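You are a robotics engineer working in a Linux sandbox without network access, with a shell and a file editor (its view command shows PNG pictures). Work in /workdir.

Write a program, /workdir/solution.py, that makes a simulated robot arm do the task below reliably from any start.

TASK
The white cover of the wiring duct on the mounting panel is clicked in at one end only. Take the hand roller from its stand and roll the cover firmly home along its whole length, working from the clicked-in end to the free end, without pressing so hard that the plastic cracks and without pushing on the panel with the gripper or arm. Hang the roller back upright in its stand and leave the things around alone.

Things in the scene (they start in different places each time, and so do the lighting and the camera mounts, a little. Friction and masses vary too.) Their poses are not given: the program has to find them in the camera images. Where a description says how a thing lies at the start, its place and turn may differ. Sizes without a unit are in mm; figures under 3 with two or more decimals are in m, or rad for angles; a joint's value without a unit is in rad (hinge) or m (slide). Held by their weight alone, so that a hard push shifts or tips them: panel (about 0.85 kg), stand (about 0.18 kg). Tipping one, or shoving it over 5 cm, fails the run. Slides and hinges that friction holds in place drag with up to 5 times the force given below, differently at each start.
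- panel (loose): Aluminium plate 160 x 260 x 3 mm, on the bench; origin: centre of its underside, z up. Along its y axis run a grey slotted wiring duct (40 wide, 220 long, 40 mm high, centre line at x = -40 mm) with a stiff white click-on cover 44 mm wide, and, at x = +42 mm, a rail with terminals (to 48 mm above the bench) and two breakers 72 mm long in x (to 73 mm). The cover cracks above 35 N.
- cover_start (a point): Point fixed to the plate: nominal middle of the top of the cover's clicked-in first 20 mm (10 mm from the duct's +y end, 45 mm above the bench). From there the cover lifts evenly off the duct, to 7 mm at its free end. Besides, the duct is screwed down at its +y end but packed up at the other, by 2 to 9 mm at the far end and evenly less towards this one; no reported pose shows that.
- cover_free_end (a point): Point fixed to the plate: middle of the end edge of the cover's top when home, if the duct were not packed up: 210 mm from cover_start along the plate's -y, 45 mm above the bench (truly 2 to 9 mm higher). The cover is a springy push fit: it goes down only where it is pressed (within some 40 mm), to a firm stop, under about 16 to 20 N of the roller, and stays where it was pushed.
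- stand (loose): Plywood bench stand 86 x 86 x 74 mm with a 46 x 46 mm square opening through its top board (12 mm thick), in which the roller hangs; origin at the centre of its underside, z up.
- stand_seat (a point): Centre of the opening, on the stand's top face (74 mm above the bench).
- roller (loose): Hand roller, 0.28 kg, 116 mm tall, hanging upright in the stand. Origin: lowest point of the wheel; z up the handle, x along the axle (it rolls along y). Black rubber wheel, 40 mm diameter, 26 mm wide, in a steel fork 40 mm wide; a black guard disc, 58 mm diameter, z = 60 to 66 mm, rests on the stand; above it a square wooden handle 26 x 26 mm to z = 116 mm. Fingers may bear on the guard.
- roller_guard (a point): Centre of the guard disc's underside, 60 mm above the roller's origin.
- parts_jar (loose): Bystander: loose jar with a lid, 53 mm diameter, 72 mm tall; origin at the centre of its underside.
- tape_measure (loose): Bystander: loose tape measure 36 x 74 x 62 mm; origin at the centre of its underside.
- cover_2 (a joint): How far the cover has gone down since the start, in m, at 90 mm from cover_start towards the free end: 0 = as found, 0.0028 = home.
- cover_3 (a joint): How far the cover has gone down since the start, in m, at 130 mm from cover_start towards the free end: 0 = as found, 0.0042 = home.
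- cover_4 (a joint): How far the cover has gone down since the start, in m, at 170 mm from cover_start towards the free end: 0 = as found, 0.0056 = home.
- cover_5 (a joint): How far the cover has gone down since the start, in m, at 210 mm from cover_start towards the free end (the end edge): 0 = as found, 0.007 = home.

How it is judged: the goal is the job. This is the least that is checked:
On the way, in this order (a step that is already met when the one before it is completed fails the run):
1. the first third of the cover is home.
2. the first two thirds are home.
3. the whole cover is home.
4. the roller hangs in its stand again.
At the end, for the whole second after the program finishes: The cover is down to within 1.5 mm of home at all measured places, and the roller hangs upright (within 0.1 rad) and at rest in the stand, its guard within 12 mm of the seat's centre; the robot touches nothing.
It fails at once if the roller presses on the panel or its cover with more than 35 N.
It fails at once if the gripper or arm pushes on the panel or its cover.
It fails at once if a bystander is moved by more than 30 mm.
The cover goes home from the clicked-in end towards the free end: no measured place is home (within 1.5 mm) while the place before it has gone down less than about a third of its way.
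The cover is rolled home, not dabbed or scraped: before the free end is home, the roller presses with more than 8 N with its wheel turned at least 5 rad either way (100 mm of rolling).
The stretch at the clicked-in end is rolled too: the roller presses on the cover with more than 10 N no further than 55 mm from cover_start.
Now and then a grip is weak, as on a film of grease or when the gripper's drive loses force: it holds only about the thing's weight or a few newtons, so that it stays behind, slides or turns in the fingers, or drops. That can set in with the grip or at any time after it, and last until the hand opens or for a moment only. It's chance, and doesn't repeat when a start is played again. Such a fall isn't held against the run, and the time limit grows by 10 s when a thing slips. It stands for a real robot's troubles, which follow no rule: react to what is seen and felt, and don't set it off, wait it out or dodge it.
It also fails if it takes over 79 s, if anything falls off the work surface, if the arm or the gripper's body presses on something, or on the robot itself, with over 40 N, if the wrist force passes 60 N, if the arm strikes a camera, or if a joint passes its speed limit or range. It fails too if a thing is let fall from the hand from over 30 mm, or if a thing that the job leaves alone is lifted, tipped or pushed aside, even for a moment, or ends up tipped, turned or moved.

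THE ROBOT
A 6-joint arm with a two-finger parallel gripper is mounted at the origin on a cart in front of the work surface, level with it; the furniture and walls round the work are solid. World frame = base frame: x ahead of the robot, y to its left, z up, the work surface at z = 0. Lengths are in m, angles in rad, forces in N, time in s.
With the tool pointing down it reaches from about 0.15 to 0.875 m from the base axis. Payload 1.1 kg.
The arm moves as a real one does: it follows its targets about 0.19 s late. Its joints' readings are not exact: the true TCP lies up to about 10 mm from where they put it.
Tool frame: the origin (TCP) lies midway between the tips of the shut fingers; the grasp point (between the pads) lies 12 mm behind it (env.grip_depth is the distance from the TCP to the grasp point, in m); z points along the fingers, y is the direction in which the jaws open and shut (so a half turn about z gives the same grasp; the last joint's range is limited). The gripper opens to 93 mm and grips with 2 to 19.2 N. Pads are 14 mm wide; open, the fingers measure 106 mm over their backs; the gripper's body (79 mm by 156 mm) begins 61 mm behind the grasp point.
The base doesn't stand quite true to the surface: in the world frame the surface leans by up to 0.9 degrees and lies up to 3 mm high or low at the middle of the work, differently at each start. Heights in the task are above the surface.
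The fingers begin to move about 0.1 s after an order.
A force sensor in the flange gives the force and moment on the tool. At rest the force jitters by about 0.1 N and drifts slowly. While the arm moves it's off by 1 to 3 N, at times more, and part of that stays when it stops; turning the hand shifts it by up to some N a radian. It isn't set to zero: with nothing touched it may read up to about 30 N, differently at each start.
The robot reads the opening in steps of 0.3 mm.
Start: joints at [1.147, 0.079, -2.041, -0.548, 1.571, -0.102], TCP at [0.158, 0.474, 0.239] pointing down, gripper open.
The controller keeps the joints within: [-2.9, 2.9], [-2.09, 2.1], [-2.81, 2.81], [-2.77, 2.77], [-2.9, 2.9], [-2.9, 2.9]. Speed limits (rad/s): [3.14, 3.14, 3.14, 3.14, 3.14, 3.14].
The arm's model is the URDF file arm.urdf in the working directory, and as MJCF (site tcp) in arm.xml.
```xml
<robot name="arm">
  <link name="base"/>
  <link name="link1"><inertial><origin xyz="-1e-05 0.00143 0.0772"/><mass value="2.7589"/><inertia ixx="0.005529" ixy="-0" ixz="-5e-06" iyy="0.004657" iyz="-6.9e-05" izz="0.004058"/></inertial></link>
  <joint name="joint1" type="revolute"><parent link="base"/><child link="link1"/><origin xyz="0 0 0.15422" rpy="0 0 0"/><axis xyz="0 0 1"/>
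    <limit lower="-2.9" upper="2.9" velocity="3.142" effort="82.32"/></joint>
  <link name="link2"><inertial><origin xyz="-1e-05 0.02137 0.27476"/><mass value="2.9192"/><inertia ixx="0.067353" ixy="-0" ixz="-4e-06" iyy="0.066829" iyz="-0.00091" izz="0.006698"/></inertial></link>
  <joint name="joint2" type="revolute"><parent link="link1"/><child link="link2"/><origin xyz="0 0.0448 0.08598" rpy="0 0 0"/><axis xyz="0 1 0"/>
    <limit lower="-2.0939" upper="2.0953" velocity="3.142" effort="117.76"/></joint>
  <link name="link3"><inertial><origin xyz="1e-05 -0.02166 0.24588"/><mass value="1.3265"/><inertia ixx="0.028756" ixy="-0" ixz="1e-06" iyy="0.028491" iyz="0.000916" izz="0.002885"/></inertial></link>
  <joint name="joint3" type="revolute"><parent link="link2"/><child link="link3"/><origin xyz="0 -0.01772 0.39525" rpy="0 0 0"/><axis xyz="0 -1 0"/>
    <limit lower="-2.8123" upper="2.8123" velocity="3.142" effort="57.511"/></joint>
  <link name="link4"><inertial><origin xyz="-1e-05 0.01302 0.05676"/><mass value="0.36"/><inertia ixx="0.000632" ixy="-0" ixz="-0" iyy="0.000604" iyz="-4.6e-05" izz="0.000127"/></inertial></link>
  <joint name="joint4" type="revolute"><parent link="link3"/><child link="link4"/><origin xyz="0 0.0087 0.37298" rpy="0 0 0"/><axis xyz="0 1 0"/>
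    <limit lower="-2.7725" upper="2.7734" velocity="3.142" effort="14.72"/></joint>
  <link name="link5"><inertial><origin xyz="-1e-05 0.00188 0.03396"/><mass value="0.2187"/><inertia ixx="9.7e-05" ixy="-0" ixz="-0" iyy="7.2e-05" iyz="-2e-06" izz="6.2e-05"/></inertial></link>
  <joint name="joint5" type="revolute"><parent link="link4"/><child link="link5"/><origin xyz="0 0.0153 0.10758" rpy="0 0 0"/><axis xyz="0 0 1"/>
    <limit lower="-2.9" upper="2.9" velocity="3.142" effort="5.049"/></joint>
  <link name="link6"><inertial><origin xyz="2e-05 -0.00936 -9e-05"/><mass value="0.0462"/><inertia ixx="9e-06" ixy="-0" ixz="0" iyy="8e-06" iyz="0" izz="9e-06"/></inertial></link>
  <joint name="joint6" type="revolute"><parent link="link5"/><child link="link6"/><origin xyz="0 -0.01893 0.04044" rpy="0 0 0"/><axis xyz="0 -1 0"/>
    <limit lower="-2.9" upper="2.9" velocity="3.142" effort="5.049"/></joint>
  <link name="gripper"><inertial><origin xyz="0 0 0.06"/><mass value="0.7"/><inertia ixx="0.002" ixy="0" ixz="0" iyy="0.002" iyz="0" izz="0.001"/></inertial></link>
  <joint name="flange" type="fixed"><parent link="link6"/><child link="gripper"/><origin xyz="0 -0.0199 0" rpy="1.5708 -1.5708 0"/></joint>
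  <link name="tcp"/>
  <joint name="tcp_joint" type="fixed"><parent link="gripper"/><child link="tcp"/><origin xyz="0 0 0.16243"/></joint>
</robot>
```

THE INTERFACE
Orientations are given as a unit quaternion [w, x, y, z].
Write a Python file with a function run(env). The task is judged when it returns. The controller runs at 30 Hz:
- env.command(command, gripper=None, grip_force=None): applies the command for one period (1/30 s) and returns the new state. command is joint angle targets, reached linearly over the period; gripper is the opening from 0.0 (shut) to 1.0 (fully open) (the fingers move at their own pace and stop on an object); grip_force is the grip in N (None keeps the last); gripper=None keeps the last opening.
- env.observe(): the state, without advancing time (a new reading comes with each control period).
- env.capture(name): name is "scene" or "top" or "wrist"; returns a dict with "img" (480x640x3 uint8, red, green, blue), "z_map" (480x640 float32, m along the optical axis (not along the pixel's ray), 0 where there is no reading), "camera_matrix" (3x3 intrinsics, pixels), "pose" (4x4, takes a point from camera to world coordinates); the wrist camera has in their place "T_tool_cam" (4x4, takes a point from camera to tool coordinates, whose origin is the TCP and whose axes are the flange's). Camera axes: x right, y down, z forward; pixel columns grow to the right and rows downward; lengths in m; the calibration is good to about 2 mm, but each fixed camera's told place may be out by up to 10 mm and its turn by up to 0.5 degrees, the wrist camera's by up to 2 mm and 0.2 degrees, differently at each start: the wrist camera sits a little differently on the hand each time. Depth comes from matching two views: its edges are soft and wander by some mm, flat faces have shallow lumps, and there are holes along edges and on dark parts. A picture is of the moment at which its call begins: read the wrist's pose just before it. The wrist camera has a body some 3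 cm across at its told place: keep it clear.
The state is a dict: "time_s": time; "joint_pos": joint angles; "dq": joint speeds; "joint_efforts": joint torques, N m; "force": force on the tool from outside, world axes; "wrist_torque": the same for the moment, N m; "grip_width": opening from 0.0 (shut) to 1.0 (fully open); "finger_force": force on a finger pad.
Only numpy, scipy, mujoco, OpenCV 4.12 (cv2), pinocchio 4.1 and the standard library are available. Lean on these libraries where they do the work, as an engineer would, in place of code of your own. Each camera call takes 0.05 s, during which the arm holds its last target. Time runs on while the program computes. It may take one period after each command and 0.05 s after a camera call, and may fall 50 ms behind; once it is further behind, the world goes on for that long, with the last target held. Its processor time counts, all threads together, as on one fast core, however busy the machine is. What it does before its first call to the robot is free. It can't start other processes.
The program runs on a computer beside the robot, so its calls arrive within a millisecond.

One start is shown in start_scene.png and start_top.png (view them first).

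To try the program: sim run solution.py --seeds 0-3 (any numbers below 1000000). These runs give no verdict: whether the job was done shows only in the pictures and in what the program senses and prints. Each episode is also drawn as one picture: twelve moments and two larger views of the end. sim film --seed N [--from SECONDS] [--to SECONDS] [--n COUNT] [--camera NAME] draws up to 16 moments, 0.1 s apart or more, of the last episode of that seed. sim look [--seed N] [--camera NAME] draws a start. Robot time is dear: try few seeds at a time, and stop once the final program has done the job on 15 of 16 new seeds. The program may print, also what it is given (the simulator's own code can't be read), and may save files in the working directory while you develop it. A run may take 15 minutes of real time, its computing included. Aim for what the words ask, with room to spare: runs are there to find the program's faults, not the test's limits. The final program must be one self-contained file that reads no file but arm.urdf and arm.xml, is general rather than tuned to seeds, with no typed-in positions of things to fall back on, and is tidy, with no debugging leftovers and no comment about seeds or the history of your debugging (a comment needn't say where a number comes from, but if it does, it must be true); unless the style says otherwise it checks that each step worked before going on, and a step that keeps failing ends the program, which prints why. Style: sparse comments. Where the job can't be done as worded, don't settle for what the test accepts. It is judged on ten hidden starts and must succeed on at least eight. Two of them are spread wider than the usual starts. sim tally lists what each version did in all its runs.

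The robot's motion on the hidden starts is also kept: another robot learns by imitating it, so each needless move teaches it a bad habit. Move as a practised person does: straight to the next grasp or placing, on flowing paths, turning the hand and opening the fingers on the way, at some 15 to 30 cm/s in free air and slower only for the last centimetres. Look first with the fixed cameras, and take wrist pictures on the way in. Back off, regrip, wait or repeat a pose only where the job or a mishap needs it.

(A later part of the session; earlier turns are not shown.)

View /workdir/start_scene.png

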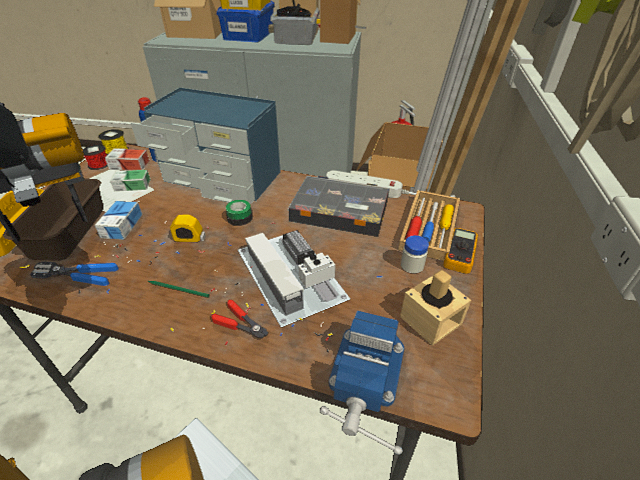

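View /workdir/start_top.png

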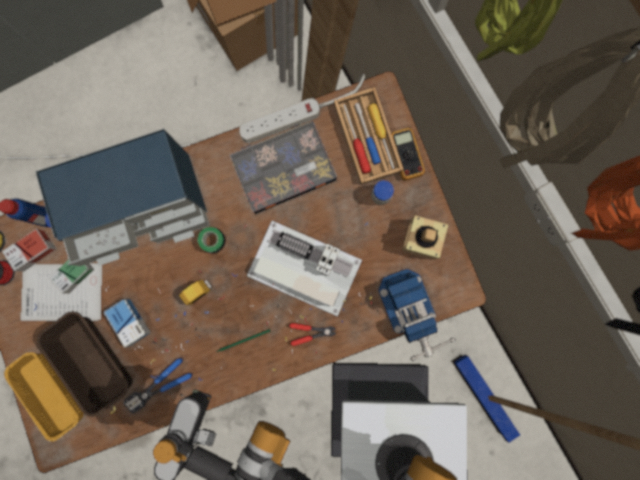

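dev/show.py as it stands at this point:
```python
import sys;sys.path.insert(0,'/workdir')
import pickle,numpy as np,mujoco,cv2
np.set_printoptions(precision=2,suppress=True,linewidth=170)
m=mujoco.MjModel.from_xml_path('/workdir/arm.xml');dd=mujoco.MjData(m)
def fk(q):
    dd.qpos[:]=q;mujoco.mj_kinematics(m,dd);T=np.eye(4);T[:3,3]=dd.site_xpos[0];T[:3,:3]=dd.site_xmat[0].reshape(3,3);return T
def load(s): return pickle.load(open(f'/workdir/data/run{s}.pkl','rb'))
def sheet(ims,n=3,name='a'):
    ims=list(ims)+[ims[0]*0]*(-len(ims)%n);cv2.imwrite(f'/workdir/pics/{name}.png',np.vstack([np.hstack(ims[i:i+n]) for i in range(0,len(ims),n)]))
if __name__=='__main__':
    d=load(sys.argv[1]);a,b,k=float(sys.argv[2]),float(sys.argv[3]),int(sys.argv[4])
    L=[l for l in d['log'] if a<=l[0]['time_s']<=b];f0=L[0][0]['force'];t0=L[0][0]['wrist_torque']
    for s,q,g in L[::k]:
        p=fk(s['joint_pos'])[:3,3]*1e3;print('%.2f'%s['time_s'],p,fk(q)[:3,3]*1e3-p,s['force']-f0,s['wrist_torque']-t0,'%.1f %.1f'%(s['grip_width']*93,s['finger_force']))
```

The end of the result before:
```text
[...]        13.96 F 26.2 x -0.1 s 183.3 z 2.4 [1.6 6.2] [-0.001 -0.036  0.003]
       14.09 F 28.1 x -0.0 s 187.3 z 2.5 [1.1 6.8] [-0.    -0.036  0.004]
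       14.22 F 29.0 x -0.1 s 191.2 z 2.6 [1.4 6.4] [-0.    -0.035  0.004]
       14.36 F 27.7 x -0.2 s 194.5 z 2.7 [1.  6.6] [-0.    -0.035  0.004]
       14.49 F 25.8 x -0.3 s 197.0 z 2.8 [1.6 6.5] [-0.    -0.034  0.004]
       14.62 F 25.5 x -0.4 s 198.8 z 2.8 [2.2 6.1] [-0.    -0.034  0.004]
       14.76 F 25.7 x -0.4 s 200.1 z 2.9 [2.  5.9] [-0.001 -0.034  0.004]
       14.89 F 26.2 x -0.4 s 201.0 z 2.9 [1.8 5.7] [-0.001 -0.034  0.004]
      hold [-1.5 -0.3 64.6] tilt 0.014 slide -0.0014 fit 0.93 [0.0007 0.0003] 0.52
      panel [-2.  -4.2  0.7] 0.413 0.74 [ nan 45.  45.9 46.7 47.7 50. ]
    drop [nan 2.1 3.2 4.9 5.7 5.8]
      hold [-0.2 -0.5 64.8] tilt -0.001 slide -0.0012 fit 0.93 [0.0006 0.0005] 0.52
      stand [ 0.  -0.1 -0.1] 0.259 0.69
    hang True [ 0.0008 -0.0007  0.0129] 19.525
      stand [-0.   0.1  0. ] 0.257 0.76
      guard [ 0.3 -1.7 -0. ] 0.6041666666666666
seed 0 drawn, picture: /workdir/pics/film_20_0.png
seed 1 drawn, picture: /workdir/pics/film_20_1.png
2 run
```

View /workdir/pics/film_20_0.png

```bash
cd /workdir/dev; python3 show.py 0 14.6 21 3; python3 show.py 0 4.6 6.5 3; python3 -c "
from show import *
sheet([c['img'][...,::-1] for k in (0,1) for n,s,c in load(k)['shots'][5:8]])"
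```

View /workdir/pics/a.png

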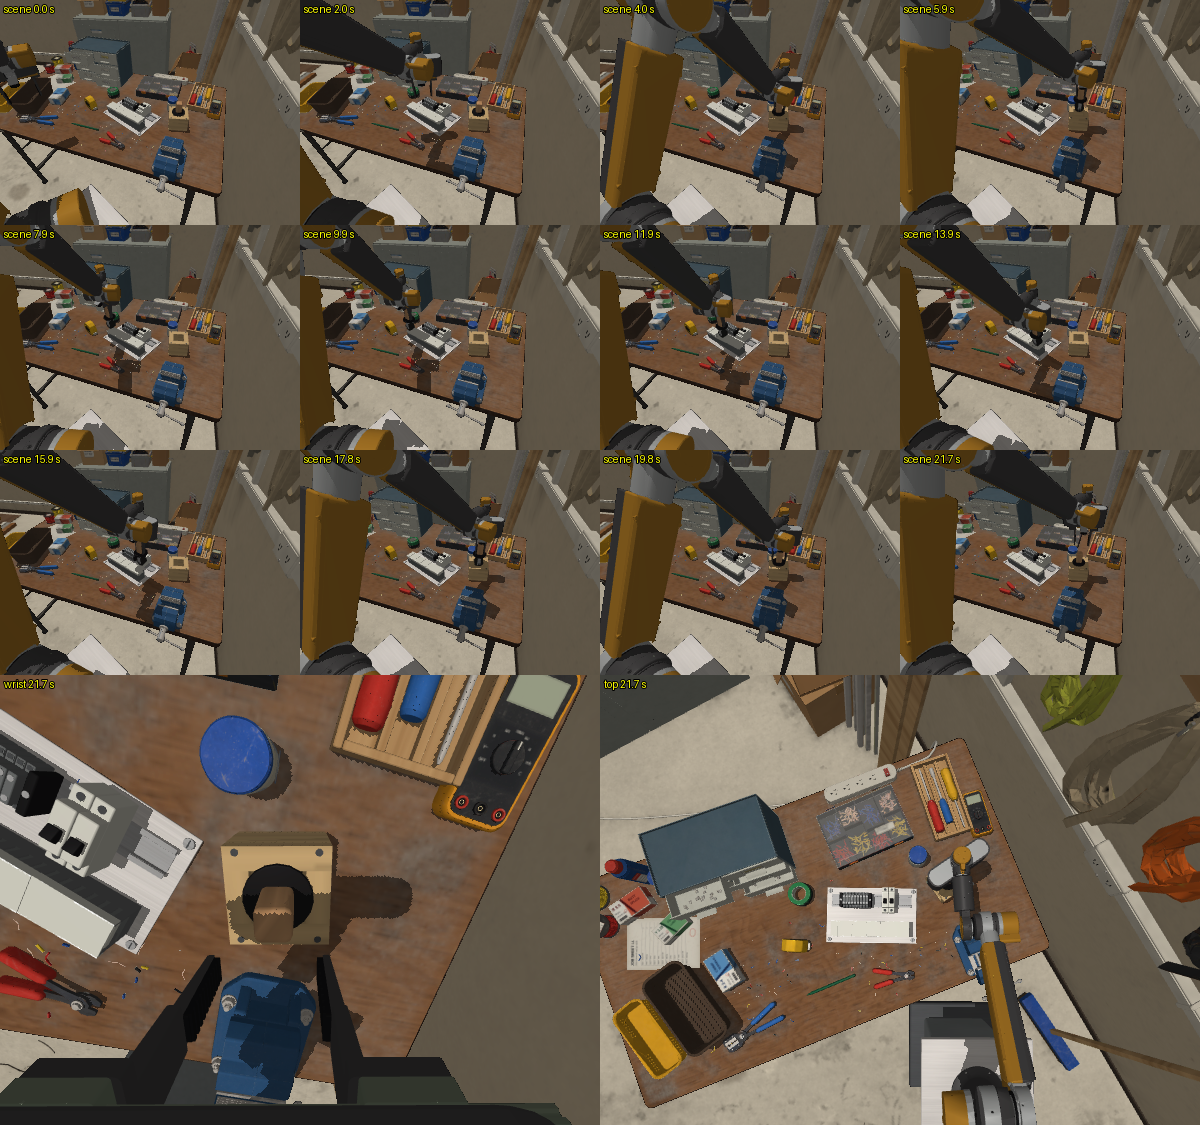

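```text
14.60 [464.77 205.31 126.41] [-11.76  -7.72 -12.61] [0. 0. 0.] [0. 0. 0.] 25.8 26.6
14.70 [464.76 204.64 126.43] [-11.73  -7.38 -12.57] [ 0.21 -0.46 -0.4 ] [-0.01 -0.03 -0.01] 25.8 26.5
14.80 [464.75 204.14 126.45] [-11.71  -7.11 -12.54] [ 0.05 -0.56 -0.72] [-0.05 -0.05  0.  ] 25.8 26.5
14.90 [464.76 203.74 126.47] [-11.69  -6.76 -12.46] [-0.06 -0.77 -0.72] [-0.07 -0.04 -0.03] 25.8 26.5
15.00 [464.75 203.47 126.49] [-11.41  -6.35 -11.3 ] [ 0.02 -0.72 -1.38] [-0.1  -0.04 -0.02] 25.8 26.5
15.10 [464.53 203.19 126.57] [-10.35  -5.61  -7.8 ] [ 0.99 -0.37 -2.9 ] [-0.16 -0.21  0.01] 25.8 26.4
15.20 [463.31 202.56 126.8 ] [-7.59 -4.18 -1.51] [ 0.47 -1.91 -6.62] [-0.34 -0.15  0.01] 25.8 27.9
15.30 [461.08 201.36 127.41] [-3.2  -1.85  6.92] [ -1.44  -3.93 -15.69] [-0.87  0.42  0.04] 25.8 26.7
15.40 [457.52 199.87 128.46] [ 2.82  0.94 16.27] [ -5.15  -5.7  -25.84] [-1.37  1.28  0.07] 25.8 25.3
15.50 [456.15 199.45 133.26] [ 6.6   2.62 21.58] [ -6.38  -6.45 -27.53] [-1.42  1.5   0.08] 25.8 25.1
15.60 [459.2  200.4  143.39] [ 5.73  2.49 19.74] [ -5.56  -6.62 -27.11] [-1.39  1.46  0.06] 25.8 25.1
15.70 [461.82 201.33 152.87] [ 7.67 -0.57 15.8 ] [ -6.15  -5.53 -26.97] [-1.39  1.48  0.05] 25.8 25.1
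15.80 [465.32 201.88 161.22] [14.12 -8.86 10.2 ] [ -6.71  -4.7  -27.46] [-1.35  1.52  0.08] 25.8 25.1
15.90 [471.99 198.48 167.19] [ 23.22 -18.92   5.02] [ -6.72  -4.63 -27.74] [-1.34  1.54  0.07] 25.8 25.1
16.00 [483.45 190.08 171.31] [ 30.98 -27.18   1.1 ] [ -7.29  -4.29 -25.76] [-1.33  1.52  0.06] 25.8 25.1
16.10 [499.15 177.05 172.69] [ 34.93 -31.19  -0.1 ] [ -6.22  -3.97 -26.97] [-1.31  1.49  0.06] 25.8 25.1
16.20 [517.36 161.49 173.14] [ 36.39 -32.67  -0.36] [ -7.52  -4.   -28.04] [-1.31  1.47  0.08] 25.8 25.1
16.35 [543.26 138.73 173.24] [ 35.49 -31.59  -0.21] [ -7.89  -3.06 -27.12] [-1.26  1.48  0.07] 25.8 25.1
16.45 [560.6  124.05 173.63] [ 33.53 -30.23  -0.53] [ -9.57  -2.21 -26.94] [-1.21  1.45  0.04] 25.8 25.1
16.55 [579.13 107.96 173.81] [ 21.08 -19.42  -1.41] [ -8.53  -0.65 -27.14] [-1.25  1.38  0.05] 25.8 25.1
16.65 [591.12  96.79 173.07] [10.36 -9.34 -2.58] [ -8.25  -0.82 -26.83] [-1.24  1.4   0.07] 25.8 25.1
16.75 [597.18  91.18 171.88] [ 4.31 -3.72 -4.46] [ -9.11   0.01 -26.84] [-1.21  1.4   0.07] 25.8 25.1
16.85 [599.65  89.13 169.83] [ 1.85 -1.67 -6.04] [ -8.82  -0.05 -26.41] [-1.17  1.41  0.06] 25.8 25.1
17.00 [600.92  87.69 165.27] [ 0.61 -0.22 -5.3 ] [ -8.93  -0.52 -26.95] [-1.16  1.39  0.06] 25.8 25.1
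17.10 [601.33  87.01 162.58] [ 0.43  0.56 -5.64] [ -8.47   0.25 -26.34] [-1.14  1.38  0.05] 25.8 25.1
17.20 [601.61  87.12 159.56] [ 0.26  0.52 -4.87] [ -8.79  -0.47 -27.4 ] [-1.15  1.39  0.05] 25.8 25.1
17.30 [601.56  87.34 156.68] [ 0.34  0.34 -5.35] [ -9.41  -0.26 -27.32] [-1.16  1.36  0.05] 25.8 25.1
17.40 [602.07  87.54 154.21] [-0.12  0.22 -7.63] [ -9.51  -0.62 -27.24] [-1.16  1.37  0.07] 25.8 25.1
17.50 [602.89  87.7  151.19] [ -0.89   0.14 -10.06] [ -9.24  -0.71 -27.27] [-1.18  1.35  0.06] 25.8 25.1
17.60 [602.58  87.78 146.05] [ -0.52   0.14 -10.42] [ -9.32   0.06 -28.53] [-1.15  1.39  0.05] 25.8 25.1
17.70 [602.31  87.85 140.39] [ -0.2    0.15 -10.26] [ -9.77   0.16 -27.25] [-1.11  1.37  0.05] 25.8 25.1
17.80 [602.24  87.93 134.82] [ -0.07   0.15 -10.19] [ -8.91   0.31 -26.57] [-1.13  1.37  0.06] 25.8 25.1
17.90 [602.25  88.01 129.3 ] [ -0.02   0.15 -10.18] [ -8.71   0.6  -27.6 ] [-1.13  1.36  0.05] 25.8 25.1
18.00 [602.27  88.1  123.8 ] [  0.01   0.15 -10.18] [ -9.18   0.48 -26.89] [-1.13  1.37  0.04] 25.8 25.1
18.10 [602.31  88.18 118.29] [  0.03   0.15 -10.18] [ -9.28  -0.42 -27.04] [-1.13  1.35  0.05] 25.8 25.1
18.20 [602.36  88.26 112.79] [  0.03   0.15 -10.12] [ -9.56  -0.95 -28.04] [-1.16  1.37  0.06] 25.8 25.1
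18.30 [602.4   88.34 107.31] [ 0.04  0.14 -9.37] [ -7.86  -0.6  -26.96] [-1.16  1.35  0.04] 25.8 25.1
18.40 [602.4   88.41 102.11] [ 0.08  0.12 -7.43] [ -8.66  -0.17 -27.09] [-1.15  1.36  0.05] 25.8 25.1
18.50 [602.38  88.46  97.81] [ 0.12  0.09 -5.09] [ -9.16  -0.54 -27.04] [-1.13  1.36  0.04] 25.8 25.1
18.60 [602.43  88.51  94.84] [ 0.09  0.07 -3.58] [ -9.48   0.1  -26.97] [-1.15  1.36  0.05] 25.8 25.1
18.70 [602.52  88.55  92.87] [ 0.01  0.04 -2.81] [ -8.81  -0.18 -27.46] [-1.14  1.38  0.06] 25.8 25.1
18.80 [602.58  88.57  91.39] [-0.04  0.04 -2.53] [ -9.2    0.31 -27.59] [-1.15  1.37  0.03] 25.8 25.1
18.90 [602.6   88.59  90.08] [-0.05  0.03 -2.43] [ -8.66  -0.34 -27.5 ] [-1.13  1.35  0.04] 25.8 25.1
19.00 [602.6   88.61  88.81] [-0.03  0.03 -2.36] [ -9.04  -1.06 -27.34] [-1.16  1.37  0.06] 25.8 25.1
19.10 [603.01  88.61  88.13] [-0.43  0.05 -2.88] [ -9.85  -0.46 -22.56] [-1.26  1.67  0.02] 25.8 25.1
19.20 [603.62  88.63  88.07] [-1.05  0.04 -0.26] [-11.12  -0.46 -18.15] [-1.31  1.9   0.04] 25.8 25.3
19.30 [603.86  88.71  88.24] [-1.29 -0.04 -0.43] [ -9.39   0.28 -20.05] [-1.1   1.45  0.05] 35.9 2.4
19.40 [603.72  88.8   88.14] [-1.15 -0.13 -0.33] [ -9.33   0.43 -20.33] [-1.02  1.43  0.05] 48.1 2.5
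19.50 [603.39  89.28  87.97] [-0.81 -0.63  0.55] [-10.04   1.41 -18.8 ] [-0.97  1.61  0.04] 49.7 2.8
19.60 [603.18  89.34  88.08] [-0.6  -0.84  5.05] [ -7.43   1.87 -21.78] [-0.91  1.2   0.07] 49.9 1.5
19.70 [601.81  89.02  88.85] [ 0.77 -0.84 14.81] [ -8.73  -0.25 -25.92] [-1.16  1.38  0.07] 49.9 0.0
19.80 [600.93  88.96  94.36] [ 1.66 -1.27 25.08] [ -9.34   0.36 -26.09] [-1.16  1.37  0.05] 49.9 0.0
19.90 [601.59  88.75 106.68] [ 1.   -1.61 30.67] [-10.22  -0.66 -25.58] [-1.15  1.37  0.05] 49.9 0.0
20.00 [602.21  88.23 122.66] [ 0.38 -1.63 32.21] [ -8.57   0.28 -26.08] [-1.13  1.38  0.06] 49.9 0.0
20.10 [602.49  87.72 139.74] [ 0.11 -1.56 29.19] [ -8.54  -1.45 -25.66] [-1.16  1.39  0.04] 49.9 0.0
20.20 [602.73  87.26 155.89] [-0.14 -1.35 21.26] [ -9.05  -0.6  -24.82] [-1.16  1.4   0.05] 49.9 0.0
20.30 [602.84  86.88 168.38] [-0.24 -1.05 11.53] [ -8.94   0.25 -24.59] [-1.14  1.39  0.05] 49.9 0.0
4.60 [604.35  88.86  88.11] [-0.43  0.03 -2.95] [0. 0. 0.] [0. 0. 0.] 35.1 2.6
4.70 [604.77  88.9   88.07] [-0.86 -0.01 -0.27] [-0.91 -0.04  2.12] [-0.    0.08 -0.  ] 35.1 3.6
4.80 [604.82  89.25  88.11] [-0.91 -0.35 -0.3 ] [ 2.73  0.76 -1.01] [ 0.12 -0.5  -0.02] 26.0 21.9
4.90 [604.8   89.24  88.11] [-0.89 -0.35 -0.3 ] [ 4.05  0.8  -1.05] [ 0.15 -0.75 -0.03] 26.0 21.9
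5.00 [604.77  89.23  88.11] [-0.85 -0.34  0.1 ] [ 4.09  0.82 -0.21] [ 0.16 -0.82 -0.02] 26.0 22.0
5.10 [604.68  89.19  88.11] [-0.79 -0.35  2.76] [ 3.76  0.59 -0.79] [ 0.14 -0.78 -0.02] 26.0 22.1
5.20 [603.59  89.01  88.17] [ 0.23 -0.26  9.16] [ 2.46 -0.55 -5.9 ] [ 0.05 -0.6  -0.03] 26.0 21.9
5.30 [601.61  88.9   89.74] [ 2.11 -0.3  18.17] [ 2.55  0.05 -9.41] [ 0.05 -0.39 -0.02] 26.0 21.4
5.40 [600.97  88.86  96.83] [ 2.61 -0.46 24.82] [  1.41   0.69 -10.02] [ 0.05 -0.38 -0.03] 26.0 21.4
5.50 [601.94  88.92 109.19] [ 1.48 -0.73 27.4 ] [ 1.33 -0.51 -8.81] [ 0.07 -0.41 -0.02] 26.0 21.4
5.60 [602.69  88.97 123.71] [ 0.59 -0.98 26.88] [ 1.68  0.31 -7.84] [ 0.07 -0.4  -0.01] 26.0 21.4
5.70 [602.74  88.82 137.96] [ 0.43 -0.99 23.68] [ 2.08 -0.29 -7.95] [ 0.04 -0.41 -0.03] 26.0 21.4
5.80 [602.76  88.62 150.93] [ 0.31 -0.84 17.68] [ 2.31  0.2  -8.03] [ 0.06 -0.38 -0.03] 26.0 21.4
5.90 [602.93  88.37 161.12] [-0.92  1.72 10.57] [ 2.14 -1.15 -7.18] [ 0.03 -0.4  -0.03] 26.0 21.5
6.00 [602.62  88.46 167.38] [-4.51 10.54  4.89] [ 3.23  0.2  -7.44] [ 0.01 -0.42 -0.02] 26.0 21.4
6.10 [601.18  92.5  170.79] [-10.45  23.39   1.53] [ 2.96 -0.05 -7.66] [-0.03 -0.43 -0.02] 26.0 21.4
6.20 [596.75 103.51 172.21] [-15.86  34.89   0.18] [ 2.98 -1.43 -7.27] [-0.03 -0.45 -0.01] 26.0 21.4
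6.30 [588.98 120.84 172.28] [-18.5   41.4    0.18] [ 1.62 -2.34 -7.74] [-0.   -0.41 -0.01] 26.0 21.4
6.40 [579.87 142.35 172.55] [-19.81  43.74  -0.03] [ 2.67 -1.38 -8.74] [-0.   -0.41 -0.02] 26.0 21.4
6.50 [569.95 165.49 172.74] [-20.3   44.43  -0.15] [ 1.62 -2.09 -8.55] [-0.01 -0.39 -0.01] 26.0 21.4
```

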